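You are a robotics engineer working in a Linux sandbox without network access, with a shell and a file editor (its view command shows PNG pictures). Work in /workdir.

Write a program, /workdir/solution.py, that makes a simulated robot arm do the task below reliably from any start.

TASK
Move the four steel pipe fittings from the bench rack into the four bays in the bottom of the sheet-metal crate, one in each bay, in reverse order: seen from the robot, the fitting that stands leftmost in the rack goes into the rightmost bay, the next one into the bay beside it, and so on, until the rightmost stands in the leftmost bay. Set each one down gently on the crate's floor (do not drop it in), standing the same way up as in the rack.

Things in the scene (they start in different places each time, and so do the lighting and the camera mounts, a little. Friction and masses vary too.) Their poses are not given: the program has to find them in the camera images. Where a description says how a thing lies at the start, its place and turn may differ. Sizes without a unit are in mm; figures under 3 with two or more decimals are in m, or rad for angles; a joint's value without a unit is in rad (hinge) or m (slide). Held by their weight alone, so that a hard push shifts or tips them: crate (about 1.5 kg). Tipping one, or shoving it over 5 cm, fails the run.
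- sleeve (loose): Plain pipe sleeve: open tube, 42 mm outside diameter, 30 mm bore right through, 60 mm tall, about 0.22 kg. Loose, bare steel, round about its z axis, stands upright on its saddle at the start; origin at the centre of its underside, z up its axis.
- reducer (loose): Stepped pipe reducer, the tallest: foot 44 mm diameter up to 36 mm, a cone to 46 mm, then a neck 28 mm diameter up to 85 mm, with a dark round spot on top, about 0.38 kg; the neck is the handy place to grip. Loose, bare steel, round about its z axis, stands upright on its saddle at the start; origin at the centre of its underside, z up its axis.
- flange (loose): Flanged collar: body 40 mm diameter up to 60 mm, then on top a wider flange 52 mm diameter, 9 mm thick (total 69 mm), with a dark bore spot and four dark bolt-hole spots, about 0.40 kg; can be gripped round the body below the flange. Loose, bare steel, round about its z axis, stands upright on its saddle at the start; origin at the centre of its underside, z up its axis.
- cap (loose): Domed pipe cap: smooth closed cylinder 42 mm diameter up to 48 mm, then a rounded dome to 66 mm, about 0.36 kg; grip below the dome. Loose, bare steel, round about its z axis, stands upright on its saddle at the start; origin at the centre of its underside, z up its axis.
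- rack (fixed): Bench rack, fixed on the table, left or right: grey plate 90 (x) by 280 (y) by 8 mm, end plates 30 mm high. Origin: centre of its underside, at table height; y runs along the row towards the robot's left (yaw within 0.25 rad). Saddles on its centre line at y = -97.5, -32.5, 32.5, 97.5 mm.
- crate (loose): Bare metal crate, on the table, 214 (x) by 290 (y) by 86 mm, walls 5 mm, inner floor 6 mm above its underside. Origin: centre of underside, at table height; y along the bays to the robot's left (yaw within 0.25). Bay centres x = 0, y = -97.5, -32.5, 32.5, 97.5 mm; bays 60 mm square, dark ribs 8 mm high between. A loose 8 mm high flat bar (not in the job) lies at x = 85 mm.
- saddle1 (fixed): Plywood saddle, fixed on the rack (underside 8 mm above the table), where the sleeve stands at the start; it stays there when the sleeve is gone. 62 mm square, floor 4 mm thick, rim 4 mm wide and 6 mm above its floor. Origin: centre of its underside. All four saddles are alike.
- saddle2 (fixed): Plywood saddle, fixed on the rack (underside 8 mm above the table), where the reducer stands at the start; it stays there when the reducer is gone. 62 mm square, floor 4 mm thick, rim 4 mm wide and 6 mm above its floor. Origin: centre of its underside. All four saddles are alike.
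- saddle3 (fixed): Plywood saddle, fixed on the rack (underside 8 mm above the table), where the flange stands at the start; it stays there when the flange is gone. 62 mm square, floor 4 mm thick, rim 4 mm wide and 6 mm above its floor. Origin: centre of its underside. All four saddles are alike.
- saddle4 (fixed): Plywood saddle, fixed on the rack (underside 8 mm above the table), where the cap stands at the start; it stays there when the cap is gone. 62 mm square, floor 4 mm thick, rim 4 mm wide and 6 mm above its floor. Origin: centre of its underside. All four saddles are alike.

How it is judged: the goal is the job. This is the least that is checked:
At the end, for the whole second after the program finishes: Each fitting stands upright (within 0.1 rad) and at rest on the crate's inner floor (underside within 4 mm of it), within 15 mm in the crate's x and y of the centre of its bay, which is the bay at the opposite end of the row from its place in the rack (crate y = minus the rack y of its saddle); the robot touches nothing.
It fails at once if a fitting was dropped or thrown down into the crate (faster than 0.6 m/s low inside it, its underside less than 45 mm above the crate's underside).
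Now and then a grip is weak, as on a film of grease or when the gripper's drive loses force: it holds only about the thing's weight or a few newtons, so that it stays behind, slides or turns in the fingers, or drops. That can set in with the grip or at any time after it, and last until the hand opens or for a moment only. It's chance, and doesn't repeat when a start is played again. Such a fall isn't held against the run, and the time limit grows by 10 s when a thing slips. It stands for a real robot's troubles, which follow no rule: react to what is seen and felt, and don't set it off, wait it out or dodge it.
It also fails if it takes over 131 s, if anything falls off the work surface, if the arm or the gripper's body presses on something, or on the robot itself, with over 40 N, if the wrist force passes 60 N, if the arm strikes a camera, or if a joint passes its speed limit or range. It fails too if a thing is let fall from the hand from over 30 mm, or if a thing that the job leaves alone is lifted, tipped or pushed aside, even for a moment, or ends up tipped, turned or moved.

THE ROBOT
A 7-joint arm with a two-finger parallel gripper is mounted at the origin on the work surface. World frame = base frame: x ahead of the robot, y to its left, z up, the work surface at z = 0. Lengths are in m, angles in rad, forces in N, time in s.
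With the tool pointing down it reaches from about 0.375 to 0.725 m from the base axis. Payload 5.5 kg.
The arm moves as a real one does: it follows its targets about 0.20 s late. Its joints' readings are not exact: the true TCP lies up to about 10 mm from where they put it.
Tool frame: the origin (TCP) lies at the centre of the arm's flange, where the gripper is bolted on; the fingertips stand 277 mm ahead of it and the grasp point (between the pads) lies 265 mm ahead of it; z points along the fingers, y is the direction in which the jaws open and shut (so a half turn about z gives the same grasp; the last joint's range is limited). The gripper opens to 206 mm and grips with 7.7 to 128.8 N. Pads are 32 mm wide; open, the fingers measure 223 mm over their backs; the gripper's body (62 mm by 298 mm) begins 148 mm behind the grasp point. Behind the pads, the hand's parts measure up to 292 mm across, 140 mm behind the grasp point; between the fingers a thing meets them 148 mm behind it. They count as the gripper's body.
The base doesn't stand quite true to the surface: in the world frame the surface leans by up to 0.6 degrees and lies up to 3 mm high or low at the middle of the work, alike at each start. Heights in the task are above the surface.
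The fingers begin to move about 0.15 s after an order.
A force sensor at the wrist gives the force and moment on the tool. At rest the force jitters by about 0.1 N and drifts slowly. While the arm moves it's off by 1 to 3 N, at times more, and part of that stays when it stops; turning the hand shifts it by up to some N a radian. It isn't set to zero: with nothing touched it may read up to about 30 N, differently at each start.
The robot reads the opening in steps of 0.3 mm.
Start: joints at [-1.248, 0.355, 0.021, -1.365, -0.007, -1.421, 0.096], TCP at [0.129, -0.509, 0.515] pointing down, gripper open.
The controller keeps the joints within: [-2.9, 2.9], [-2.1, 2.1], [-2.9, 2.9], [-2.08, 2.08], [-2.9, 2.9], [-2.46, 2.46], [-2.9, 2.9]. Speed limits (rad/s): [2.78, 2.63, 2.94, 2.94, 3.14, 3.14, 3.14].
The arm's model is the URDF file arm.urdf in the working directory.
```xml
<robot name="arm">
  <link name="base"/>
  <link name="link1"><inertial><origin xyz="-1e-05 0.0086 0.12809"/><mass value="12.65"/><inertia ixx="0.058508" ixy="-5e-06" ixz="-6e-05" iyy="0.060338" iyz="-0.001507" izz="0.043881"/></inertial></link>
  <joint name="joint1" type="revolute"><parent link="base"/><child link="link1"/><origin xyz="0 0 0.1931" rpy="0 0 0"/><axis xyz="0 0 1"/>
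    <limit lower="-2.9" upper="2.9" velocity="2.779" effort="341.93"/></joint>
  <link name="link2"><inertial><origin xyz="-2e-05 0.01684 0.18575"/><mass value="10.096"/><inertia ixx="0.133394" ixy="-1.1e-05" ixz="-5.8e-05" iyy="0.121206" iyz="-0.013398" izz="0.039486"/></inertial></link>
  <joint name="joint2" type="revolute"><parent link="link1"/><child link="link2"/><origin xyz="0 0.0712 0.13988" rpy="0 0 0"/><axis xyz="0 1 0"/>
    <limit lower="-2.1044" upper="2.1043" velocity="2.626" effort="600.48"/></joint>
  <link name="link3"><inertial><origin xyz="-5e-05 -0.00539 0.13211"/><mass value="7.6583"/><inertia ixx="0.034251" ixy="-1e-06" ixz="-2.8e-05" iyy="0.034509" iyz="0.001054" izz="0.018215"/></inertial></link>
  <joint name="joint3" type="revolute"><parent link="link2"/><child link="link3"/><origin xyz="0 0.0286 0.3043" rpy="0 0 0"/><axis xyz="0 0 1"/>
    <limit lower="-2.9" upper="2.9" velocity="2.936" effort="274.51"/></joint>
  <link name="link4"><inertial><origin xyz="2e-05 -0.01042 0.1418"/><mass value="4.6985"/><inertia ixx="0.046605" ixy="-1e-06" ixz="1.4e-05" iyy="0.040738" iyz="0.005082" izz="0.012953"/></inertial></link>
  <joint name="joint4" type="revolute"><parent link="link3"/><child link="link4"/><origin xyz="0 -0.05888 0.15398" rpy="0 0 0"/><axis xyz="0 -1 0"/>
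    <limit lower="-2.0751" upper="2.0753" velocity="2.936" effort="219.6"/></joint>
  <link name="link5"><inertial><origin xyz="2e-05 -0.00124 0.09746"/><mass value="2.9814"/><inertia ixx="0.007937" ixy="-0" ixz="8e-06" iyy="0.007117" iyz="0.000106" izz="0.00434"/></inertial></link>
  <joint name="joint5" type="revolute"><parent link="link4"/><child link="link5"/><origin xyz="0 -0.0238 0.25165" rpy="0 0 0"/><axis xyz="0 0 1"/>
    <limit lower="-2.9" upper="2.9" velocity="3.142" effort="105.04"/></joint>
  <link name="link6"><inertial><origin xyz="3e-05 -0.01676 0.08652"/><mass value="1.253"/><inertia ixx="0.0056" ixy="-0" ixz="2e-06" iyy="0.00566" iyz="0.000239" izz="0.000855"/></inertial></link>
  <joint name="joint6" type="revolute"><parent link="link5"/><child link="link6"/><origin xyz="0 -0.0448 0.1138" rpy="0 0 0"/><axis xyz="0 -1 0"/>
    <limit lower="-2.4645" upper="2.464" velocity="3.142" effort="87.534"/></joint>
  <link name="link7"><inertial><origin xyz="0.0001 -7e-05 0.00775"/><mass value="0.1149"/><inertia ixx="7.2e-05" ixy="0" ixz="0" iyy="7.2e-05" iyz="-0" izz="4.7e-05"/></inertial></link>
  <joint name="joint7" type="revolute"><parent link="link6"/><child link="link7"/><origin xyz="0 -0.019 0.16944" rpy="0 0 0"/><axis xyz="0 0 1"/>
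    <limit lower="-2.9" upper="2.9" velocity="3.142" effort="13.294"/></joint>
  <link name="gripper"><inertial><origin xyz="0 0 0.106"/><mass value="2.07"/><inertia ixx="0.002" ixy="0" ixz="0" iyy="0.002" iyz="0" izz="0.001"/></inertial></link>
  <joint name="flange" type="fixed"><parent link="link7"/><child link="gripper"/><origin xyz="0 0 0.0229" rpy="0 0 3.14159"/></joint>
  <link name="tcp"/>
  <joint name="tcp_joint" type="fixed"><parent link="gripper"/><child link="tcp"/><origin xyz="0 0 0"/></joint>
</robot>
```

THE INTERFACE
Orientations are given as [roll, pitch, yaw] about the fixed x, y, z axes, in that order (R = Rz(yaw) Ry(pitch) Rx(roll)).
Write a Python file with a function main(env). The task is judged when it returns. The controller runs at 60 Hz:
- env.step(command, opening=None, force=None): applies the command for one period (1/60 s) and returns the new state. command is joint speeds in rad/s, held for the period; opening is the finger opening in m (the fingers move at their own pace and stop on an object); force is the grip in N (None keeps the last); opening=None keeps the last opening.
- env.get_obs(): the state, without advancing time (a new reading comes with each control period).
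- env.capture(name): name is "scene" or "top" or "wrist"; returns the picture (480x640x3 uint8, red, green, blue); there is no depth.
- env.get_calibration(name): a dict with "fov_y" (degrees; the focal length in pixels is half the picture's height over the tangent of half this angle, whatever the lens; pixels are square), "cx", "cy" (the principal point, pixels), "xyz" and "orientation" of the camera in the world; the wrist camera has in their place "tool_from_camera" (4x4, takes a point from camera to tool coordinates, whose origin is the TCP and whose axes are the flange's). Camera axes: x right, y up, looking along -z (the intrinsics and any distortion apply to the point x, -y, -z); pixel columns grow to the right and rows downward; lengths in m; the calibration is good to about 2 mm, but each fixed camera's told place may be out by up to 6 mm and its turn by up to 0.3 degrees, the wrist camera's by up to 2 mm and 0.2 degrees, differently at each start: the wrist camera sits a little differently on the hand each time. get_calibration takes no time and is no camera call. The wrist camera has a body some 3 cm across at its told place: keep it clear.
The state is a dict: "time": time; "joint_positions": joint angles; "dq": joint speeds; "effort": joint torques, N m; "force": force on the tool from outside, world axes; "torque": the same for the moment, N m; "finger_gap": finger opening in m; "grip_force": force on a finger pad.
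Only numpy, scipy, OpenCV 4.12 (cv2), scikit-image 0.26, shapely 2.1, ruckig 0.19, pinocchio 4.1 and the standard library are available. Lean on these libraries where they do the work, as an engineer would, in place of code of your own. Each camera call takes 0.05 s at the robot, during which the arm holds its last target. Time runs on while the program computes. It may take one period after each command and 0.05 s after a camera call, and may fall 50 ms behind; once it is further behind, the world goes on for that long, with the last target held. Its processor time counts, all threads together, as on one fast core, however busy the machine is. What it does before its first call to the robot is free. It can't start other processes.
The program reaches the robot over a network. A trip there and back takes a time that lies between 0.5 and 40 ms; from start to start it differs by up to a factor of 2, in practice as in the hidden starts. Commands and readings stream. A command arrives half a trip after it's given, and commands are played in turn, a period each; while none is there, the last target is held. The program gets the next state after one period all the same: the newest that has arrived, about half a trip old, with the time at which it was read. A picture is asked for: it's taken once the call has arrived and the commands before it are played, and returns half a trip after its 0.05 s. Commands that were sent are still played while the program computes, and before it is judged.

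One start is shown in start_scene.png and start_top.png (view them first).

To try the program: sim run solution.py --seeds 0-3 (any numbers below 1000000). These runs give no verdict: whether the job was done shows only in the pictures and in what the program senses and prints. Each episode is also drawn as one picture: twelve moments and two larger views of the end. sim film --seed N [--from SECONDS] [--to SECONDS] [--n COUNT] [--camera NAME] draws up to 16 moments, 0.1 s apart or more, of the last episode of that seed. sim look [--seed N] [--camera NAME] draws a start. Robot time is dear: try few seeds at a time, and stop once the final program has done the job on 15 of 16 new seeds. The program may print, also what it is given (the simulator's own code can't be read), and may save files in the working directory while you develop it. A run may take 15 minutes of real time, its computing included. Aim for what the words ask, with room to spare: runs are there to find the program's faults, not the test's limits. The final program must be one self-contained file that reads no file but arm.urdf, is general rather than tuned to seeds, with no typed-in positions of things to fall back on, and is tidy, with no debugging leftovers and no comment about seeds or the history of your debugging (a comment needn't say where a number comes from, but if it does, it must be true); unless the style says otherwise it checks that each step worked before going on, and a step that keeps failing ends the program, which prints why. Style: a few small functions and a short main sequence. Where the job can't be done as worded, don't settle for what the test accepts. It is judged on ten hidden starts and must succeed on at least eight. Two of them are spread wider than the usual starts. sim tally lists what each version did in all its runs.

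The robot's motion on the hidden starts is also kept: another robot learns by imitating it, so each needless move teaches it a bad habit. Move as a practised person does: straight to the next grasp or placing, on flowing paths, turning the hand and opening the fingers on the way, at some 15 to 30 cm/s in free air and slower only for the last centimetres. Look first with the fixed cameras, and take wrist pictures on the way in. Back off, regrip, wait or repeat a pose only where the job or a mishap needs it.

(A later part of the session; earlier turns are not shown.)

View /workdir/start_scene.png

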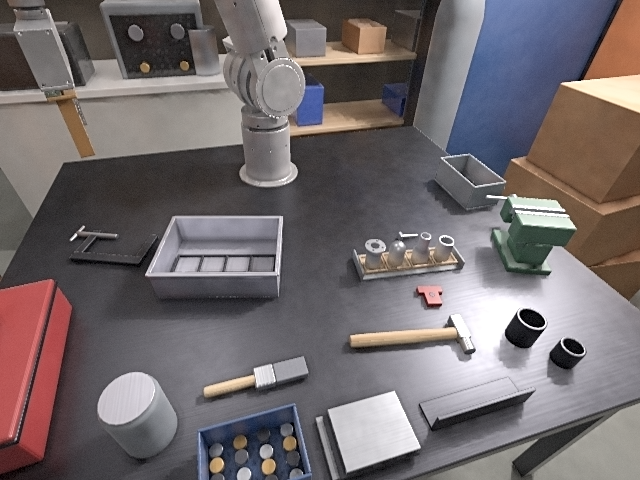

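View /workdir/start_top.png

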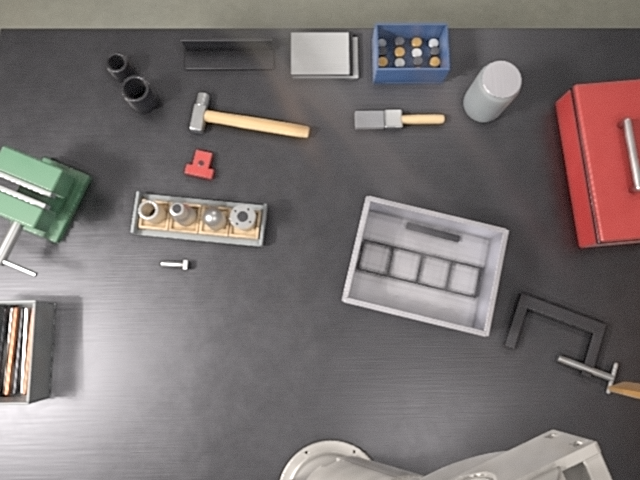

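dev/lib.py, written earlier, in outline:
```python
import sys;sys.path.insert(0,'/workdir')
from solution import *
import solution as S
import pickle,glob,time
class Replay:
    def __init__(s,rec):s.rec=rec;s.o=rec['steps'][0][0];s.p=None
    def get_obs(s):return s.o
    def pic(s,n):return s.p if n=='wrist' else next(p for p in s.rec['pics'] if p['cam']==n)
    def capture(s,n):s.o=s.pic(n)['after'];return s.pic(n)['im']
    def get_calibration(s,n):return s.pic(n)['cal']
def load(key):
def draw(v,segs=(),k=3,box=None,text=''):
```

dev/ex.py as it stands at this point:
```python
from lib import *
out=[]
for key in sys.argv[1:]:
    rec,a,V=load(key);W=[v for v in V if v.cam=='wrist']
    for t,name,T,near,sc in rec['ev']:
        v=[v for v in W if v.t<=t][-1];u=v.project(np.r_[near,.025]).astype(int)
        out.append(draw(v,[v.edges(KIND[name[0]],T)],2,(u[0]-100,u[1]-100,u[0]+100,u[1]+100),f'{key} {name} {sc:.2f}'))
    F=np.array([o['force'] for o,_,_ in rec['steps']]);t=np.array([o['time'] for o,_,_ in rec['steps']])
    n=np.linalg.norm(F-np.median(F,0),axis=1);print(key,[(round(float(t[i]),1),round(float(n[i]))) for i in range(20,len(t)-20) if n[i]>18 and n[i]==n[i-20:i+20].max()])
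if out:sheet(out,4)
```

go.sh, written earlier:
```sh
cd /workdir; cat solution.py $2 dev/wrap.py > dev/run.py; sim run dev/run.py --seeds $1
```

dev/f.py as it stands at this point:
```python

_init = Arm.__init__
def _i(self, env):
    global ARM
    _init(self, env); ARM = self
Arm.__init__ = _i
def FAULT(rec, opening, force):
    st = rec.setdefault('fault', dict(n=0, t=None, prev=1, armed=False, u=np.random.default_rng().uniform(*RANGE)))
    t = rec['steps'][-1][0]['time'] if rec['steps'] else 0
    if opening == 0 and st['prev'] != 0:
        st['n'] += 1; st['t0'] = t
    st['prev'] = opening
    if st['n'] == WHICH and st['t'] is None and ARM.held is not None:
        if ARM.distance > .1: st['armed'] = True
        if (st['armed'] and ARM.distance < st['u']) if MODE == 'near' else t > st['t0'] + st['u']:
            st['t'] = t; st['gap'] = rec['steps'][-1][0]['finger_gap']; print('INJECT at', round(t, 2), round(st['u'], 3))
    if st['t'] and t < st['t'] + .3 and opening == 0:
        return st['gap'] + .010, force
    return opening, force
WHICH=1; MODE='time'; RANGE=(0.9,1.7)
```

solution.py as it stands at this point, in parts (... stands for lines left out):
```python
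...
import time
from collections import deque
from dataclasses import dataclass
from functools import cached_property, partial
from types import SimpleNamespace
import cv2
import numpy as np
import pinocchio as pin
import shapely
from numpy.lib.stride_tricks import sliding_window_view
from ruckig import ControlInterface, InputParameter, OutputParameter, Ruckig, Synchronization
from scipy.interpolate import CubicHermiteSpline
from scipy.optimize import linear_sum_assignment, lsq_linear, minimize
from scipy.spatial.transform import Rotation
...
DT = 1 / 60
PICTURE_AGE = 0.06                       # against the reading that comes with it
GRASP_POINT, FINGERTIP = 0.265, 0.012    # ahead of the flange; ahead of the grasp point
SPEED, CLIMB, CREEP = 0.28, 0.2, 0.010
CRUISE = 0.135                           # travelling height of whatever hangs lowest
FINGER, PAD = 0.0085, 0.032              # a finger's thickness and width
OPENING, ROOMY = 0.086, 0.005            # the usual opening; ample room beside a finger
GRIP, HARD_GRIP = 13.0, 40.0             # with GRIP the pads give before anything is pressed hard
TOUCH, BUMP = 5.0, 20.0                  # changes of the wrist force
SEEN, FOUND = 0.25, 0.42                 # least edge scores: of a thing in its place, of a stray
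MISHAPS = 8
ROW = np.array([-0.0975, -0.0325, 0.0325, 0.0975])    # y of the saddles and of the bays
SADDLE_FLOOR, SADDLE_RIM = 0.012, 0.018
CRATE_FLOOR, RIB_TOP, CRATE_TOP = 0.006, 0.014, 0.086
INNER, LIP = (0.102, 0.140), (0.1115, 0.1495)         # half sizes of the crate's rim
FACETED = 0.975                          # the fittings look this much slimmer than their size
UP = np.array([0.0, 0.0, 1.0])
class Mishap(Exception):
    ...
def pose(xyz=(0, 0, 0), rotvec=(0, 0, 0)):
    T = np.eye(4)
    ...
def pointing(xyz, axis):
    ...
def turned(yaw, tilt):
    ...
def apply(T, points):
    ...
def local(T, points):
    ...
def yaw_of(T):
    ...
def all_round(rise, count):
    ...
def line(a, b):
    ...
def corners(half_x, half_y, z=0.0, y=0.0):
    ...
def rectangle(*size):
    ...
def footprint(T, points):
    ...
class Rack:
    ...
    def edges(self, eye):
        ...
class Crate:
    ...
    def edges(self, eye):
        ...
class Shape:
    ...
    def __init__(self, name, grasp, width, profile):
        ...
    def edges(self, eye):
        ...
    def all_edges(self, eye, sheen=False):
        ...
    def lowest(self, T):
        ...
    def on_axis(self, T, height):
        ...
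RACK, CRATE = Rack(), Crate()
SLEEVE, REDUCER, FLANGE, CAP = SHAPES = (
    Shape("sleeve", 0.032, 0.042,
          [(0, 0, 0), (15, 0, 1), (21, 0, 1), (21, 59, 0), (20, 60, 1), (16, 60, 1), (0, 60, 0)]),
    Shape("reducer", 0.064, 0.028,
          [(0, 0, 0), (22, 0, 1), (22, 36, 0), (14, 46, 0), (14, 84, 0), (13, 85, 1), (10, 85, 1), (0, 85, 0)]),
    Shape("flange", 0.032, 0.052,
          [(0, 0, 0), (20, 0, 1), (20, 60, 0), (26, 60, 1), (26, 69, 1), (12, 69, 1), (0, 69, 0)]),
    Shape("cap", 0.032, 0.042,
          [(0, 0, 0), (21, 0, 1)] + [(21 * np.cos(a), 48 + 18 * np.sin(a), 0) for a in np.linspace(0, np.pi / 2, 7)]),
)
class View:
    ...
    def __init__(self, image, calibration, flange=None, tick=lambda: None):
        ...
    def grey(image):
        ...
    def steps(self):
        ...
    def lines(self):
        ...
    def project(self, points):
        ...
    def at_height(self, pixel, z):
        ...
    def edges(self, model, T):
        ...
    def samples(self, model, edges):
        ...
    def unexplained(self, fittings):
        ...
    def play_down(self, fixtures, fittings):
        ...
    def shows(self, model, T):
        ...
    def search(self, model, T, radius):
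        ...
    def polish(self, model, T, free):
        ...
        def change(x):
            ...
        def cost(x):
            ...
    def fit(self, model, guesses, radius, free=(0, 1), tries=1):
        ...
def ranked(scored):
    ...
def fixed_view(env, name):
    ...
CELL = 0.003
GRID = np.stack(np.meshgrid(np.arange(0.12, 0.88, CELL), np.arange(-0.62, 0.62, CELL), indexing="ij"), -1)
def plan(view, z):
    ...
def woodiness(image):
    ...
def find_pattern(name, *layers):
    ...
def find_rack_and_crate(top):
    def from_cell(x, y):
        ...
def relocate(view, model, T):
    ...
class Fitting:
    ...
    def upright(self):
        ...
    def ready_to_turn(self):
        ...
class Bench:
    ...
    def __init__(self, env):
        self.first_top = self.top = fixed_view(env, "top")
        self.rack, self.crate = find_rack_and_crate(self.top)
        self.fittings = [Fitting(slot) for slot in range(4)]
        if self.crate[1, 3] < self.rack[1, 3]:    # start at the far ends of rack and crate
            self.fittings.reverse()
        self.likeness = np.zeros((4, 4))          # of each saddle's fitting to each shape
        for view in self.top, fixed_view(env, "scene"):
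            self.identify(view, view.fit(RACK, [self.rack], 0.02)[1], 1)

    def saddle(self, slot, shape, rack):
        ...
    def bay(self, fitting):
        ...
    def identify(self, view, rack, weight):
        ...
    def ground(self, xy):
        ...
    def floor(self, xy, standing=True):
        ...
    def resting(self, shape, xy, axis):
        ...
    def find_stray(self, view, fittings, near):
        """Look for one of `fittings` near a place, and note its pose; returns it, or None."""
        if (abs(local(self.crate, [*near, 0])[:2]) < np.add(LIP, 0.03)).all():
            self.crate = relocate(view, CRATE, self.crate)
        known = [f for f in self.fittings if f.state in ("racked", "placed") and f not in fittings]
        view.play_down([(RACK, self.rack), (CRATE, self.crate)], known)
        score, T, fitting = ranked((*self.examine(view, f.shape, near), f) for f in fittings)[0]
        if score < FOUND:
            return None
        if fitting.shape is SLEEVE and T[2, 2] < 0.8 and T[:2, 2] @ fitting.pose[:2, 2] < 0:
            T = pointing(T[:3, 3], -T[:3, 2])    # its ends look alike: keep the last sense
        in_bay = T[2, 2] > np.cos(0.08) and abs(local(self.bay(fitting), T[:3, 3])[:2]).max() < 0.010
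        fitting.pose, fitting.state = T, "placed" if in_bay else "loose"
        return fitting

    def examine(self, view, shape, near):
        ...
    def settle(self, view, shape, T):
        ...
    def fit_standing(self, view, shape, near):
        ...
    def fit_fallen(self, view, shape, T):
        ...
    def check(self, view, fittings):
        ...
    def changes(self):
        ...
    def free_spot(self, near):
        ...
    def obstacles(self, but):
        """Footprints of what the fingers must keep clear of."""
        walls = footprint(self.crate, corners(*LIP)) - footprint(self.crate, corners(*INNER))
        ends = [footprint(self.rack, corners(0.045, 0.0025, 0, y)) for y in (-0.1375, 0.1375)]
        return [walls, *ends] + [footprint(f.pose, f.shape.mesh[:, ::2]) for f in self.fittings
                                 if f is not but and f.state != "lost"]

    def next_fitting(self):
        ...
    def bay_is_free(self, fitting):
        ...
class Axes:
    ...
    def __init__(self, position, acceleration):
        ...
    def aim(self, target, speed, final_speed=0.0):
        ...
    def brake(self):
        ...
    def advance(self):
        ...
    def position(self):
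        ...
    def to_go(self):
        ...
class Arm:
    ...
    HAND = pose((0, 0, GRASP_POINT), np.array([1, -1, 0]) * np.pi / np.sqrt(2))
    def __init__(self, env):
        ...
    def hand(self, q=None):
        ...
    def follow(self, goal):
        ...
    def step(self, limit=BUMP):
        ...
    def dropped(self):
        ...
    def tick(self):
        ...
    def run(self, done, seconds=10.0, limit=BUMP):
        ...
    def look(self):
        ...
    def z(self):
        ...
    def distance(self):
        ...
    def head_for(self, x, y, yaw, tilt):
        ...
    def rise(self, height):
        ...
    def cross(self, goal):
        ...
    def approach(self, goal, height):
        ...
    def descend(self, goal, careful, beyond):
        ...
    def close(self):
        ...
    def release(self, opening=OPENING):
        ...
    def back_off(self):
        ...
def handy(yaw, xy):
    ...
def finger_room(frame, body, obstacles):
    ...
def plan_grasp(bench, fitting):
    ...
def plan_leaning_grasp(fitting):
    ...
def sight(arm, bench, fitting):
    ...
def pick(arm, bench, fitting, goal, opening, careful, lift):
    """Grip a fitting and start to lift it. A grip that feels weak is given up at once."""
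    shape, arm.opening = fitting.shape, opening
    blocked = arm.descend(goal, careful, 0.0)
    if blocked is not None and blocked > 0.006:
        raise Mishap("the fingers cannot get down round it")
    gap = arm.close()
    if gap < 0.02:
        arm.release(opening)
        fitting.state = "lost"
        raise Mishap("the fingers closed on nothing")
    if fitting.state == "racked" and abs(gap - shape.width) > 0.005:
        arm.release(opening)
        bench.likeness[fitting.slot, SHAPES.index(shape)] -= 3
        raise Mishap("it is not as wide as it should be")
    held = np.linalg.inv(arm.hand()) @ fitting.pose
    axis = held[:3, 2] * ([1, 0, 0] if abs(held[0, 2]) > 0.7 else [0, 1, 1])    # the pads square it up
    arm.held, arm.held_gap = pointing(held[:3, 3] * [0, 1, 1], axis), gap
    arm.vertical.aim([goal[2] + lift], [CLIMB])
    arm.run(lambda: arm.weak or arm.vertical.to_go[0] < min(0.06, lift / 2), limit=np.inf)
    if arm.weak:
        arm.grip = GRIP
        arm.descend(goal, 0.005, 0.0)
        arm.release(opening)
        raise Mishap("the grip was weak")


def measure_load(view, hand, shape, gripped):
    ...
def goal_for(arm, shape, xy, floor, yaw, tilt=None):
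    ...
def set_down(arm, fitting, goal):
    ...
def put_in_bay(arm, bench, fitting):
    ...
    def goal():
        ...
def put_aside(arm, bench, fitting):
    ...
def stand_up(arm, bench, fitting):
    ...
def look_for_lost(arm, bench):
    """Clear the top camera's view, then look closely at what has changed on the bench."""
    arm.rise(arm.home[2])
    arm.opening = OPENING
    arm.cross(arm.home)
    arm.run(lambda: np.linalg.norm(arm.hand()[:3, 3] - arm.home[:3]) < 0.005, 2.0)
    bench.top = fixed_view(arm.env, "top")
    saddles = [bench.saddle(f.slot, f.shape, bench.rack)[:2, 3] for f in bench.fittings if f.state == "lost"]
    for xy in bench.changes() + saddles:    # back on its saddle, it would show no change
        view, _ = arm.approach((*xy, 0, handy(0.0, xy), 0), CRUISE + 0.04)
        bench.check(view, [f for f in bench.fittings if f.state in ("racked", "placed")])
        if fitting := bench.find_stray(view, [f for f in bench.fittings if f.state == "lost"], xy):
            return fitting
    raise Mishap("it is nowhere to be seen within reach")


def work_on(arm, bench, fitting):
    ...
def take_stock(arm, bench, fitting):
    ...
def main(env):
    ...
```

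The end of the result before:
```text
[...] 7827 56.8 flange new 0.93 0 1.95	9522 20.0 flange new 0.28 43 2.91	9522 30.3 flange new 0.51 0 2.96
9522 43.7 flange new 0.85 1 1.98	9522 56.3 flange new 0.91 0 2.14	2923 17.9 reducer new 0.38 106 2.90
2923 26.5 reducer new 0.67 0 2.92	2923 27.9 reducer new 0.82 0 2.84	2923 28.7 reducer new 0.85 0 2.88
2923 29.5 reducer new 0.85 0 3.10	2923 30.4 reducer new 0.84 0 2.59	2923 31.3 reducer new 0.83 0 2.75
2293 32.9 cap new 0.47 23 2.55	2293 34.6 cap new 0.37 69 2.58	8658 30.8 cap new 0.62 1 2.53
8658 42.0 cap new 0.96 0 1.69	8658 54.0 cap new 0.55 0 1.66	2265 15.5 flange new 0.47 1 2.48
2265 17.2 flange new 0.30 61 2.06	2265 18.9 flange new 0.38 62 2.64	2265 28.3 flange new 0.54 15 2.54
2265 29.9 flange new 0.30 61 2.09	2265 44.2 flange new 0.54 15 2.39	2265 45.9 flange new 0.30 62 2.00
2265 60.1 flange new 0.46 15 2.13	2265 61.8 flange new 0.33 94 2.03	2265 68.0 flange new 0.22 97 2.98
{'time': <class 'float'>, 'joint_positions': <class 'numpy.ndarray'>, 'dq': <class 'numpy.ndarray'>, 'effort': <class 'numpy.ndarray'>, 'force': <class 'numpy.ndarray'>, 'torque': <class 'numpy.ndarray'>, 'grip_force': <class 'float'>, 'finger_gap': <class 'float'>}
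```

```bash
cd /workdir && python3 - <<'E'
s=open('solution.py').read()
def rep(a,b):
    global s
    assert s.count(a)==1,a
    s=s.replace(a,b)
rep('''        known = [f for f in self.fittings if f.state in ("racked", "placed") and f not in fittings]
        view.play_down([(RACK, self.rack), (CRATE, self.crate)], known)
''','''        others = [f for f in self.fittings if f.state in ("racked", "placed") and f not in fittings]
        self.check(view, others)
        view.play_down([(RACK, self.rack), (CRATE, self.crate)], [f for f in others if f.state != "loose"])
''')
rep('''        bench.check(view, [f for f in bench.fittings if f.state in ("racked", "placed")])
''','')
open('solution.py','w').write(s)
E
(cat dev/fault.py; echo "WHICH=1; MODE='time'; RANGE=(0.9,1.7)") > dev/f.py; bash dev/go.sh 17-18 dev/f.py 2>&1 | grep -v measure_load
```

```text
seed 17: ran (76.33 s, 0.34 s of it while the program computed)
  peaks (forces smoothed over 0.04 s; joint_speed as a share of its limit): {'wrist_N': 28.52, 'joint_speed': 0.65}
  printed:
    rec 2006
    INJECT at 4.65 1.394
    Trouble with the sleeve at 5.2 s: it slipped out of the fingers.
      6.7 check: flange 0.58 [0.8 3.7]
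      7.9 examine: sleeve 0.28 [ 472.  -213.3   36.9] axis [0.08 0.99 0.08] near [ 489.7 -226.4]
    Trouble with the sleeve at 7.9 s: it is not where it should be.
      10.6 changes: [[ 357.7 -193.1]
     [ 360.8 -245.6]
     [ 403.3 -167.9]]
      12.4 check: flange 0.68 [2.1 0.8]
      13.5 examine: sleeve 0.94 [ 356.  -207.4   19.9] axis [1.   0.07 0.02] near [ 357.7 -193.1]
      13.5 plan_grasp: [ 0.354 -0.208  0.024 -1.5    0.   ] 0.086
      18.5 descend: None xyerr [ 0.2 -1. ]
      19.4 free_spot: [254.9 321.2]
      25.7 descend: 0.6 xyerr [0.4 0.5]
      28.0 check: cap 0.00 [0. 0.]
      29.2 examine: sleeve 0.96 [253.7 320.1  21.6] axis [-0.79  0.61  0.07] near [255.3 321.6]
      33.2 descend: None xyerr [0.  0.3]
      38.1 descend: 2.7 xyerr [0.3 0.2]
      40.6 check: cap 0.00 [0. 0.]
      41.9 examine: sleeve 0.89 [255.4 318.4  29. ] axis [0. 0. 1.] near [254.  320.3]
      41.9 plan_grasp: [ 0.255  0.318  0.031 -0.086  0.   ] 0.086
      47.4 descend: -0.6 xyerr [0.5 0.3]
      48.2 check: sleeve 0.78 [ 1.3 -0.2]
      57.3 descend: -0.8 xyerr [0.6 0.3]
      58.0 check: reducer 0.65 [0.9 0. ]
      65.8 descend: 0.3 xyerr [0.6 0.3]
      66.7 check: flange 0.48 [ 1.2 -0. ]
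      73.7 descend: 1.0 xyerr [0.7 0.2]
      74.5 check: cap 0.59 [1.1 1.1]
    All four stand in their bays.
seed 18: ran (65.0 s, 0.15 s of it while the program computed)
  peaks (forces smoothed over 0.04 s; joint_speed as a share of its limit): {'wrist_N': 21.94, 'joint_speed': 0.6}
  printed:
    rec 2265
    INJECT at 6.63 1.464
    Trouble with the flange at 7.2 s: it slipped out of the fingers.
      8.7 check: reducer 0.71 [0.7 4.1]
      10.1 examine: flange 0.22 [576.8 190.8  32.8] axis [ 0.51  0.78 -0.35] near [546.5 202. ]
    Trouble with the flange at 10.1 s: it is not where it should be.
      14.1 changes: [[708.9 248.5]
     [484.1 275.5]
     [712.4 304.1]]
      18.0 check: cap 0.47 [-2.9  1.7]
      19.2 examine: flange 0.69 [731.9 265.1  18.9] axis [-0.78  0.61  0.14] near [708.9 248.5]
      19.2 plan_grasp: [0.737 0.261 0.022 0.903 0.   ] 0.086
      22.9 descend: 6.7 xyerr [0.5 0.1]
    Trouble with the flange at 22.9 s: the fingers cannot get down round it.
      25.8 check: cap 0.54 [-2.8  2.4]
      27.1 examine: flange 0.88 [733.4 267.9  18.5] axis [-0.77  0.63  0.12] near [731.9 265.1]
      27.1 plan_grasp: [0.738 0.264 0.022 0.883 0.   ] 0.086
      30.9 descend: 6.9 xyerr [0.5 0.1]
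    Trouble with the flange at 30.9 s: the fingers cannot get down round it.
      33.8 check: cap 0.56 [-3.4  4. ]
      35.0 examine: flange 0.87 [733.1 267.7  18.6] axis [-0.77  0.63  0.13] near [733.4 267.9]
      35.0 plan_grasp: [0.738 0.264 0.022 0.887 0.   ] 0.086
      38.8 descend: 6.9 xyerr [0.5 0.1]
    Trouble with the flange at 38.8 s: the fingers cannot get down round it.
      41.7 check: cap 0.55 [-3.   3.7]
      43.0 examine: flange 0.87 [733.9 267.9  17.7] axis [-0.76  0.64  0.1 ] near [733.1 267.7]
      43.0 plan_grasp: [0.739 0.264 0.021 0.874 0.   ] 0.086
      46.7 descend: 7.7 xyerr [0.5 0.1]
    Trouble with the flange at 46.7 s: the fingers cannot get down round it.
      49.6 check: cap 0.50 [-3.2  3.9]
      50.9 examine: flange 0.93 [733.6 267.9  18.1] axis [-0.76  0.64  0.11] near [733.9 267.9]
      50.9 plan_grasp: [0.739 0.264 0.021 0.874 0.   ] 0.086
      54.6 descend: 7.3 xyerr [0.5 0.1]
    Trouble with the flange at 54.6 s: the fingers cannot get down round it.
      57.5 check: cap 0.52 [-2.8  2.6]
      58.6 examine: flange 0.93 [733.8 268.   18.5] axis [-0.77  0.63  0.13] near [733.6 267.9]
      58.6 plan_grasp: [0.739 0.264 0.022 0.884 0.   ] 0.086
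      62.4 descend: 6.9 xyerr [0.5 0.1]
    Trouble with the flange at 62.4 s: the fingers cannot get down round it.
    Giving up: too much trouble with the flange.
seed 17 drawn, picture: /workdir/pics/film_29_17.png
seed 18 drawn, picture: /workdir/pics/film_29_18.png
2 run
```

View /workdir/pics/film_29_18.png

```bash
cd /workdir && python3 - <<'E'
import sys;sys.path.insert(0,'dev')
from lib import *
np.set_printoptions(precision=3,suppress=True,linewidth=200)
rec,a,V=load('2265')
for o,c,op in rec['steps']:
    if 6.4<o['time']<7.4 and round(o['time']*60)%3==0 or 22.7<o['time']<23.1 and round(o['time']*60)%6==0:
        H=a.hand(o['joint_positions']);print(round(o['time'],2),H[:3,3],H[:3,2],o['force'],round(o['finger_gap'],4),round(o['grip_force'],1),op)
E
```

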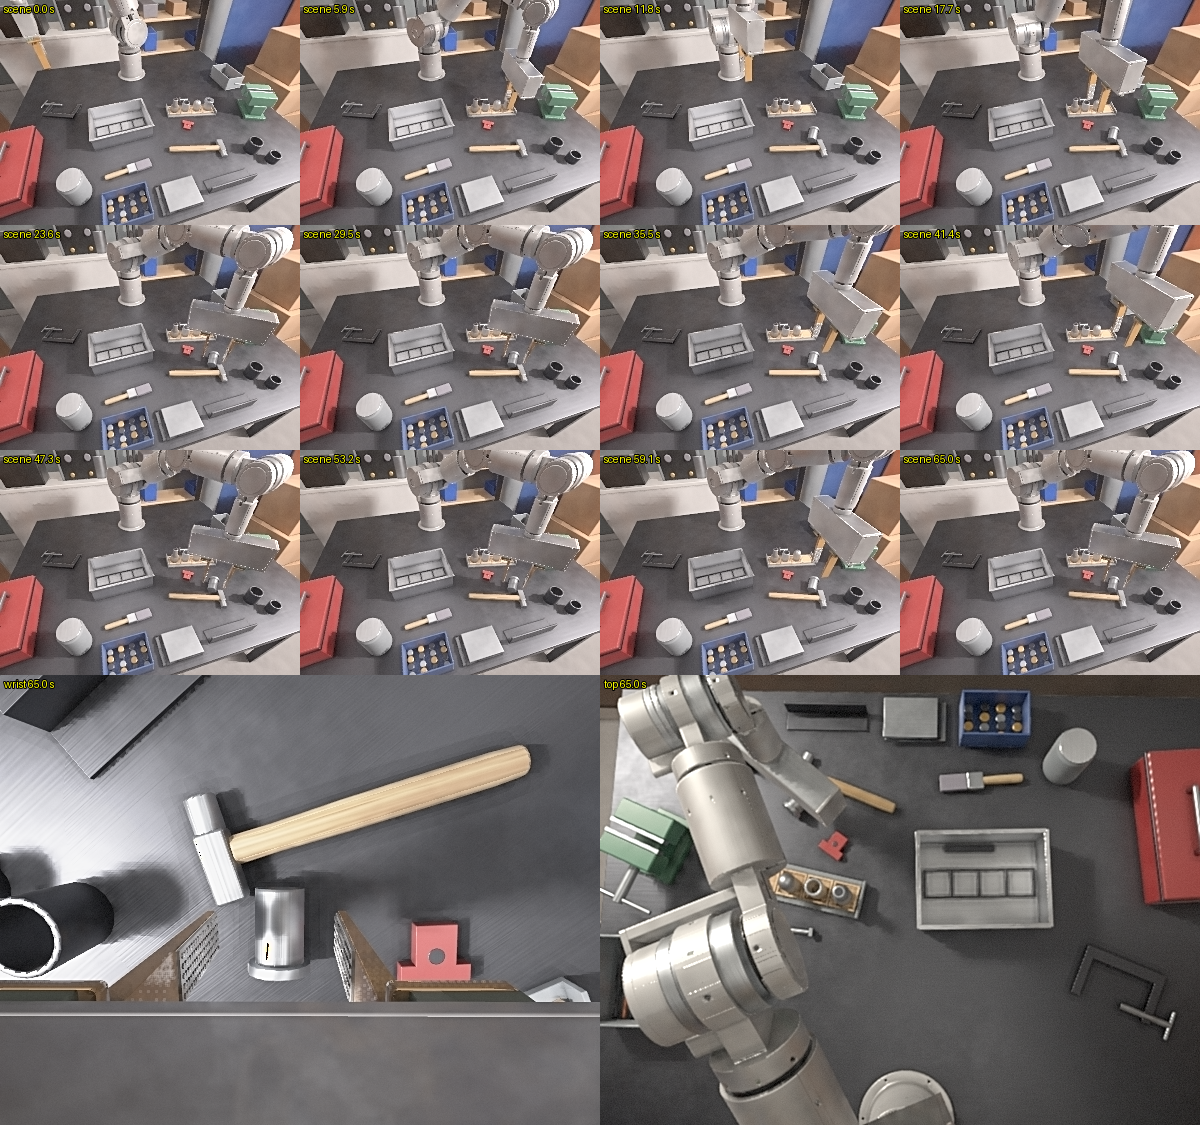

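```text
6.45 [0.549 0.343 0.144] [-0.003 -0.001  1.   ] [-4.922 -4.222 -1.196] 0.0507 13.0 0.0
6.5 [0.549 0.34  0.152] [-0.004 -0.003  1.   ] [-4.223 -4.101 -2.011] 0.0507 13.0 0.0
6.55 [0.549 0.334 0.158] [-0.005 -0.006  1.   ] [-4.872 -4.444 -2.071] 0.0507 13.0 0.0
6.6 [0.55  0.326 0.163] [-0.007 -0.007  1.   ] [-1.125 -4.209 -2.27 ] 0.0507 13.0 0.0
6.65 [0.551 0.314 0.167] [-0.007 -0.006  1.   ] [-2.254 -5.583 -1.435] 0.0507 13.0 0.060688000000000006
6.7 [0.549 0.3   0.169] [-0.003 -0.003  1.   ] [-5.447 -4.415 -0.386] 0.0507 13.0 0.060688000000000006
6.75 [0.548 0.286 0.169] [-0. -0.  1.] [-3.919 -5.43  -3.35 ] 0.0507 13.0 0.060688000000000006
6.8 [0.548 0.272 0.169] [0.001 0.001 1.   ] [-4.218 -3.68  -2.492] 0.051 2.1 0.060688000000000006
6.85 [0.548 0.258 0.169] [0.002 0.001 1.   ] [-4.447 -5.794 -0.743] 0.0565 0.0 0.060688000000000006
6.9 [0.548 0.243 0.17 ] [0.002 0.002 1.   ] [-3.864 -7.598 -1.617] 0.0591 0.0 0.060688000000000006
6.95 [0.548 0.23  0.17 ] [0.002 0.002 1.   ] [-4.727 -7.417  0.789] 0.0602 0.0 0.0
7.0 [0.548 0.216 0.17 ] [0.002 0.001 1.   ] [-5.271 -6.829  0.025] 0.0605 0.0 0.0
7.05 [0.548 0.202 0.17 ] [0.002 0.001 1.   ] [-5.29  -7.189 -1.292] 0.0607 0.0 0.0
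7.1 [0.548 0.188 0.17 ] [0.002 0.001 1.   ] [-4.355 -5.954 -1.718] 0.0605 0.0 0.0
7.15 [0.548 0.174 0.17 ] [0.002 0.001 1.   ] [-5.438 -5.49   0.11 ] 0.0536 0.0 0.0
7.2 [0.548 0.16  0.17 ] [0.002 0.001 1.   ] [-4.445 -5.475  1.161] 0.043 0.0 0.0
7.25 [0.548 0.146 0.17 ] [0.002 0.001 1.   ] [-6.047 -8.054  0.503] 0.0309 0.0 0.086
7.3 [0.549 0.132 0.17 ] [0.002 0.001 1.   ] [-5.351 -8.875  1.09 ] 0.0185 0.0 0.086
7.35 [0.549 0.118 0.17 ] [0.002 0.001 1.   ] [-1.96  -6.831 -1.598] 0.0071 0.0 0.086
22.71 [0.737 0.261 0.03 ] [-0.001 -0.     1.   ] [-4.009 -6.762  0.302] 0.0861 0.0 0.086
22.79 [0.737 0.261 0.03 ] [-0.001 -0.     1.   ] [-3.692 -6.784  0.483] 0.0861 0.0 0.086
22.81 [0.737 0.261 0.029] [-0.001 -0.     1.   ] [-3.848 -6.88   0.778] 0.0861 0.0 0.086
22.89 [0.737 0.261 0.029] [-0.001 -0.     1.   ] [-5.952 -6.911 10.155] 0.0861 4.9 0.086
22.91 [0.738 0.261 0.029] [-0.001 -0.     1.   ] [-6.46  -6.984 11.552] 0.0861 5.6 0.086
22.99 [0.738 0.261 0.029] [-0.002 -0.001  1.   ] [-6.545 -6.607 12.786] 0.0861 5.9 0.086
23.01 [0.738 0.261 0.029] [-0.003 -0.001  1.   ] [-6.513 -6.673 13.186] 0.0861 6.2 0.086
23.09 [0.738 0.261 0.028] [-0.003 -0.001  1.   ] [-5.733 -5.286 21.148] 0.0861 10.5 0.086
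```

```bash
cd /workdir && python3 - <<'E'
s=open('solution.py').read()
def rep(a,b):
    global s
    assert s.count(a)==1,a
    s=s.replace(a,b)
rep('''    if blocked is not None and blocked > 0.006:
        raise Mishap("the fingers cannot get down round it")
''','''    if blocked is not None and blocked > 0.006:
        bench.felt += [footprint(arm.hand() @ pose((side * (opening + FINGER) / 2, 0, 0)), corners(FINGER / 2, PAD / 2))
                       for side in (-1, 1)]
        raise Mishap("the fingers cannot get down round it")
    bench.felt.clear()
''')
rep('''        self.likeness = np.zeros((4, 4))          # of each saddle's fitting to each shape
''','''        self.likeness = np.zeros((4, 4))          # of each saddle's fitting to each shape
        self.felt = []                            # where the fingers could not get down
''')
rep('''        return [walls, *ends] + [footprint(f.pose, f.shape.mesh[:, ::2]) for f in self.fittings
                                 if f is not but and f.state != "lost"]
''','''        others = [footprint(f.pose, f.shape.mesh[:, ::2]) for f in self.fittings if f is not but and f.state != "lost"]
        return [walls, *ends, *others, *self.felt]
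''')
open('solution.py','w').write(s)
E
python3 - <<'E'
import sys;sys.path.insert(0,'dev')
from lib import *
np.set_printoptions(precision=3,suppress=True,linewidth=200)
rec,a,V=load('2265');b=Bench(a.env);t,nm,T,near,sc=rec['ev'][2];f=b.fittings[0];f.shape=FLANGE;f.pose=T;f.state='loose'
for i in range(4):
    try:g,op,c=plan_grasp(b,f)
    except Mishap as e:print(e);break
    print(np.array(g),op,c);H=pose(g[:3])@turned(*g[3:])
    b.felt+=[footprint(H@pose((s*(op+FINGER)/2,0,0)),corners(FINGER/2,PAD/2)) for s in(-1,1)]
E
(cat dev/fault.py; echo "WHICH=3; MODE='near'; RANGE=(0.02,0.11)") > dev/f.py; bash dev/go.sh 15 dev/f.py 2>&1 | grep -v measure_load
(cat dev/fault.py; echo "WHICH=2; MODE='time'; RANGE=(0.3,0.8)") > dev/f.py; bash dev/go.sh 19-20 dev/f.py 2>&1 | grep -v measure_load
```

```text
[0.738 0.264 0.022 0.883 0.   ] 0.086 0.02
[0.738 0.264 0.022 0.883 0.   ] 0.05481321015135246 0.02
[ 0.734  0.268  0.022 -0.687  0.   ] 0.09633334283006438 0.02
[ 0.734  0.268  0.022 -0.687  0.   ] 0.07533334283006438 0.08
seed 15: ran (83.76 s, 0.21 s of it while the program computed)
  peaks (forces smoothed over 0.04 s; joint_speed as a share of its limit): {'wrist_N': 29.24, 'joint_speed': 0.42}
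  printed:
    rec 2293
      8.8 descend: 1.0 xyerr [0.5 0.4]
      9.6 check: flange 0.68 [2.7 2.4]
      17.6 descend: 0.1 xyerr [0.6 0.4]
      18.5 check: sleeve 0.70 [3.3 0.1]
    INJECT at 23.13 0.093
    Trouble with the cap at 23.7 s: it slipped out of the fingers.
      24.4 check: sleeve 0.35 [ 3.9 -1.2]
      25.5 examine: cap 0.37 [525.9 288.3  24.1] axis [-0.05 -1.   -0.03] near [482. 228.]
    Trouble with the cap at 25.5 s: it is not where it should be.
      29.6 changes: [[387.7 196.8]
     [429.9 364.1]
     [430.8 306. ]]
      33.1 check: sleeve 0.00 [0. 0.]
      34.2 examine: cap 0.61 [384.2 181.9  24.5] axis [-0.99  0.1   0.06] near [387.7 196.8]
      34.2 plan_grasp: [ 0.379  0.173  0.029 -0.105  0.   ] 0.081
      36.9 descend: 65.6 xyerr [0.4 0.3]
    Trouble with the cap at 36.9 s: the fingers cannot get down round it.
      38.4 check: sleeve 0.00 [0. 0.]
      39.6 examine: cap 0.74 [397.1 204.5  23. ] axis [ 0.98 -0.21 -0.01] near [384.2 181.9]
      39.6 plan_grasp: [0.394 0.213 0.027 1.361 0.   ] 0.071
      46.9 descend: None xyerr [0.4 0.2]
      47.8 free_spot: [ 359.8 -196.6]
      53.1 descend: -0.9 xyerr [ 1.1 -0.5]
      54.8 check: reducer 0.00 [0. 0.]
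      55.9 examine: cap 0.81 [ 363.3 -197.8   20.9] axis [-0.52 -0.85  0.08] near [ 360.9 -197.1]
      59.9 descend: None xyerr [ 0.1 -0.3]
      64.6 descend: 5.3 xyerr [ 0.5 -0.1]
      67.2 check: reducer 0.00 [0. 0.]
      68.1 examine: cap 0.62 [ 364.3 -197.7   31. ] axis [0. 0. 1.] near [ 363.8 -197.9]
      68.1 plan_grasp: [ 0.364 -0.198  0.03  -0.245  0.   ] 0.086
      74.2 descend: -0.9 xyerr [0.6 0.3]
      75.1 check: cap 0.47 [2.8 1.1]
      81.3 descend: -0.6 xyerr [0.5 0.2]
      82.0 check: reducer 0.69 [2.7 0.1]
    All four stand in their bays.
seed 15 drawn, picture: /workdir/pics/film_30_15.png
1 run
seed 19: ran (44.71 s, 0.11 s of it while the program computed)
  peaks (forces smoothed over 0.04 s; joint_speed as a share of its limit): {'wrist_N': 21.89, 'joint_speed': 0.34}
  printed:
    rec 1007
      11.1 descend: 3.2 xyerr [-0.2 -1.5]
      11.9 check: flange 0.50 [ 2.  -2.9]
    INJECT at 16.17 0.689
    Trouble with the sleeve at 16.7 s: it slipped out of the fingers.
      16.9 check: reducer 0.72 [ 2.2 -2.9]
      18.4 examine: sleeve 0.64 [558.8 344.6  35.5] axis [0. 0. 1.] near [563.8 356.2]
      18.4 plan_grasp: [ 0.559  0.345  0.037 -0.24   0.   ] 0.086
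      24.7 descend: -0.7 xyerr [ 0.4 -0.4]
      25.5 check: sleeve 0.52 [1.9 0.7]
      33.8 descend: -1.3 xyerr [0.9 1.4]
      34.5 check: reducer 0.66 [2.2 0.7]
      42.0 descend: -0.9 xyerr [ 0.6 -0.2]
      42.9 check: cap 0.44 [2.4 0.2]
    All four stand in their bays.
seed 20: ran (54.68 s, 0.1 s of it while the program computed)
  peaks (forces smoothed over 0.04 s; joint_speed as a share of its limit): {'wrist_N': 24.95, 'joint_speed': 0.27}
  printed:
    rec 7138
      9.7 descend: 3.6 xyerr [ 0.5 -0.4]
      10.5 check: cap 0.44 [0.8 1.1]
    INJECT at 13.77 0.382
      17.0 descend: 21.5 xyerr [0.7 0. ]
    Trouble with the reducer at 17.2 s: the grip was weak.
    Trouble with the reducer at 19.3 s: it slipped out of the fingers.
      19.6 check: sleeve 0.66 [ 1.  -0.8]
      20.9 examine: reducer 0.39 [521.5 111.5  50.3] axis [0. 0. 1.] near [521.5 111.7]
    Trouble with the reducer at 20.9 s: it is not where it should be.
      24.7 changes: [[ 607.8 -395.2]]
      27.2 check: cap 0.46 [-1.4  0.7]
      28.3 examine: reducer 0.29 [ 670.4 -338.2   26.8] axis [0.51 0.86 0.06] near [ 607.8 -395.2]
      30.6 check: sleeve 0.73 [ 0.4 -2.3]
      32.0 examine: reducer 0.53 [521.6 110.3  50.3] axis [0. 0. 1.] near [521.5 111.7]
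      32.0 plan_grasp: [ 0.522  0.11   0.072 -0.005  0.   ] 0.086
      37.7 descend: -0.6 xyerr [ 0.5 -0.3]
      38.4 check: reducer 0.64 [ 1.2 -1.6]
      45.6 descend: 0.7 xyerr [ 0.7 -0.4]
      46.4 check: sleeve 0.80 [ 1.2 -0.5]
      52.0 descend: 1.8 xyerr [ 0.7 -0.2]
      52.9 check: flange 0.75 [ 0.5 -0.8]
    All four stand in their bays.
seed 19 drawn, picture: /workdir/pics/film_32_19.png
seed 20 drawn, picture: /workdir/pics/film_32_20.png
2 run
```

```bash
cd /workdir && python3 - <<'E'
import sys;sys.path.insert(0,'dev')
from lib import *
np.set_printoptions(precision=3,suppress=True,linewidth=200)
rec,a,V=load('7138')
for i,(o,c,op) in enumerate(rec['steps']):
    if 13.3<o['time']<19.8 and i%6==0:
        H=a.hand(o['joint_positions']);print(round(o['time'],2),H[:3,3],o['force'],round(o['finger_gap'],4),round(o['grip_force'],1),op)
E
python3 dev/ex.py 7138 1007 2293
```

View /workdir/a.png

```text
13.37 [0.52  0.11  0.084] [ 7.726 -2.025  0.32 ] 0.0861 0.0 0.0
13.47 [0.519 0.11  0.076] [ 7.878 -2.115  0.853] 0.0861 0.0 0.0
13.57 [0.52  0.11  0.073] [ 8.111 -1.409  0.699] 0.0758 0.0 0.0
13.67 [0.521 0.11  0.073] [ 7.818 -1.542  1.852] 0.052 0.0 0.0
13.77 [0.522 0.109 0.073] [12.335 -3.093 -3.94 ] 0.0277 17.9 0.0
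13.87 [0.522 0.109 0.073] [ 6.958 -0.269 15.035] 0.0277 13.1 0.037720000000000004
13.97 [0.522 0.109 0.072] [ 8.327 -1.684  2.205] 0.0317 0.0 0.037720000000000004
14.07 [0.522 0.109 0.073] [ 9.782 -1.209  0.425] 0.037 0.0 0.037720000000000004
14.17 [0.517 0.108 0.077] [ 6.479 -1.817 -0.661] 0.0378 0.0 0.0
14.27 [0.518 0.108 0.089] [ 7.724 -2.135 -0.859] 0.0335 0.3 0.0
14.37 [0.521 0.109 0.103] [ 8.331 -0.573 -2.622] 0.0275 13.0 0.0
14.47 [0.524 0.11  0.113] [ 9.231 -1.654 -0.225] 0.0275 13.0 0.0
14.57 [0.523 0.11  0.117] [ 8.071 -1.707 -2.092] 0.0275 13.0 0.0
14.67 [0.522 0.109 0.117] [ 7.871 -1.834 -2.816] 0.0275 13.0 0.0
14.77 [0.522 0.109 0.117] [ 8.204 -1.595 -2.969] 0.0275 13.0 0.0
14.87 [0.522 0.109 0.117] [ 7.965 -1.668 -2.719] 0.0275 13.0 0.0
14.97 [0.522 0.109 0.116] [ 8.528 -1.606 -2.487] 0.0275 13.0 0.0
15.07 [0.521 0.109 0.115] [ 8.369 -1.829 -1.999] 0.0275 13.0 0.0
15.17 [0.521 0.109 0.113] [ 7.333 -2.217 -2.759] 0.0275 13.0 0.0
15.27 [0.521 0.109 0.111] [ 8.246 -1.716 -3.319] 0.0275 13.0 0.0
15.37 [0.521 0.109 0.11 ] [ 8.147 -1.636 -2.436] 0.0275 13.0 0.0
15.47 [0.521 0.109 0.109] [ 8.06  -1.415 -2.625] 0.0275 13.0 0.0
15.57 [0.521 0.109 0.108] [ 7.976 -1.278 -3.148] 0.0275 13.0 0.0
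15.67 [0.521 0.109 0.107] [ 8.294 -1.848 -2.979] 0.0275 13.0 0.0
15.77 [0.521 0.109 0.106] [ 8.061 -1.588 -2.725] 0.0275 13.0 0.0
15.87 [0.521 0.109 0.105] [ 8.165 -1.209 -2.781] 0.0275 13.0 0.0
15.97 [0.521 0.109 0.104] [ 8.159 -1.544 -2.499] 0.0275 13.0 0.0
16.07 [0.521 0.109 0.103] [ 7.837 -1.144 -3.214] 0.0275 13.0 0.0
16.17 [0.521 0.109 0.102] [ 8.242 -1.276 -3.306] 0.0275 13.0 0.0
16.27 [0.521 0.109 0.101] [ 8.15  -1.354 -2.649] 0.0275 13.0 0.0
16.37 [0.521 0.109 0.1  ] [ 8.16  -1.741 -3.081] 0.0275 13.0 0.0
16.47 [0.521 0.109 0.099] [ 7.924 -1.626 -3.2  ] 0.0275 13.0 0.0
16.57 [0.521 0.109 0.098] [ 8.385 -1.882 -2.653] 0.0275 13.0 0.0
16.67 [0.521 0.109 0.097] [ 8.473 -1.361 -2.857] 0.0275 13.0 0.0
16.77 [0.521 0.109 0.096] [ 8.003 -1.426 -2.932] 0.0275 13.0 0.0
16.87 [0.521 0.109 0.095] [ 8.071 -1.795 -3.051] 0.0275 13.0 0.0
16.97 [0.521 0.109 0.094] [ 8.36  -2.02  -2.876] 0.0275 13.0 0.0
17.07 [0.522 0.109 0.093] [ 8.45  -1.555 10.384] 0.0275 13.0 0.086
17.17 [0.523 0.109 0.093] [11.299 -1.432  6.237] 0.0277 2.5 0.086
17.32 [0.522 0.109 0.092] [ 8.283 -1.755  1.77 ] 0.0594 0.0 0.086
17.43 [0.522 0.109 0.092] [ 8.192 -1.998  1.657] 0.081 0.0 0.086
17.52 [0.521 0.109 0.092] [ 8.558 -1.831  1.492] 0.0853 0.0 0.086
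17.62 [0.518 0.108 0.092] [ 8.18  -2.147  0.664] 0.0858 0.0 0.086
17.73 [0.518 0.108 0.098] [ 7.936 -2.405  0.443] 0.0861 0.0 0.086
17.82 [0.521 0.11  0.106] [ 7.044 -1.962  1.96 ] 0.0861 0.0 0.086
17.93 [0.526 0.111 0.112] [ 9.025 -1.374  3.221] 0.0861 0.0 0.086
18.02 [0.526 0.112 0.112] [ 6.887 -2.187  3.242] 0.0861 0.0 0.086
18.12 [0.528 0.112 0.106] [ 7.757 -2.129  3.701] 0.0861 0.0 0.086
18.23 [0.526 0.112 0.093] [ 8.405 -1.434  2.423] 0.0861 0.0 0.086
18.32 [0.523 0.111 0.08 ] [ 7.743 -2.66   0.72 ] 0.0861 0.0 0.0
18.43 [0.522 0.11  0.073] [ 7.359 -2.059  0.531] 0.0842 0.0 0.0
18.52 [0.524 0.111 0.072] [ 8.585 -1.94   2.034] 0.0644 0.0 0.0
18.62 [0.525 0.111 0.072] [ 8.309 -1.407  1.855] 0.0393 0.0 0.0
18.73 [0.525 0.111 0.072] [ 8.094 -2.777  6.368] 0.0277 13.0 0.0
18.82 [0.525 0.111 0.072] [ 8.337 -2.426  5.623] 0.0277 13.0 0.0
18.93 [0.525 0.111 0.072] [ 8.141 -2.098  2.46 ] 0.0277 13.0 0.0
19.02 [0.523 0.111 0.074] [ 9.444 -1.873 -1.481] 0.0277 13.0 0.0
19.12 [0.52  0.11  0.083] [ 7.15  -2.044 -2.138] 0.0277 13.0 0.0
19.23 [0.522 0.111 0.1  ] [ 8.69  -2.571 -1.279] 0.0269 12.9 0.0
19.39 [0.525 0.112 0.133] [ 6.738 -1.863  4.961] 0.0011 0.0 0.086
19.49 [0.525 0.113 0.147] [ 8.857 -0.961  0.871] 0.0008 0.0 0.086
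19.59 [0.523 0.114 0.16 ] [ 9.609 -1.811  2.517] 0.0182 0.0 0.086
19.69 [0.524 0.114 0.173] [ 8.202 -1.205  2.117] 0.0428 0.0 0.086
19.79 [0.525 0.115 0.181] [ 8.957 -1.718  3.815] 0.0684 0.0 0.086
7138 [(13.9, 18), (41.7, 23), (45.7, 24), (49.0, 27), (52.2, 26)]
1007 [(34.0, 21), (42.1, 24)]
2293 [(8.9, 24), (13.3, 29), (17.8, 25), (21.7, 32), (53.3, 27), (74.4, 29), (77.8, 20), (81.4, 31)]
```

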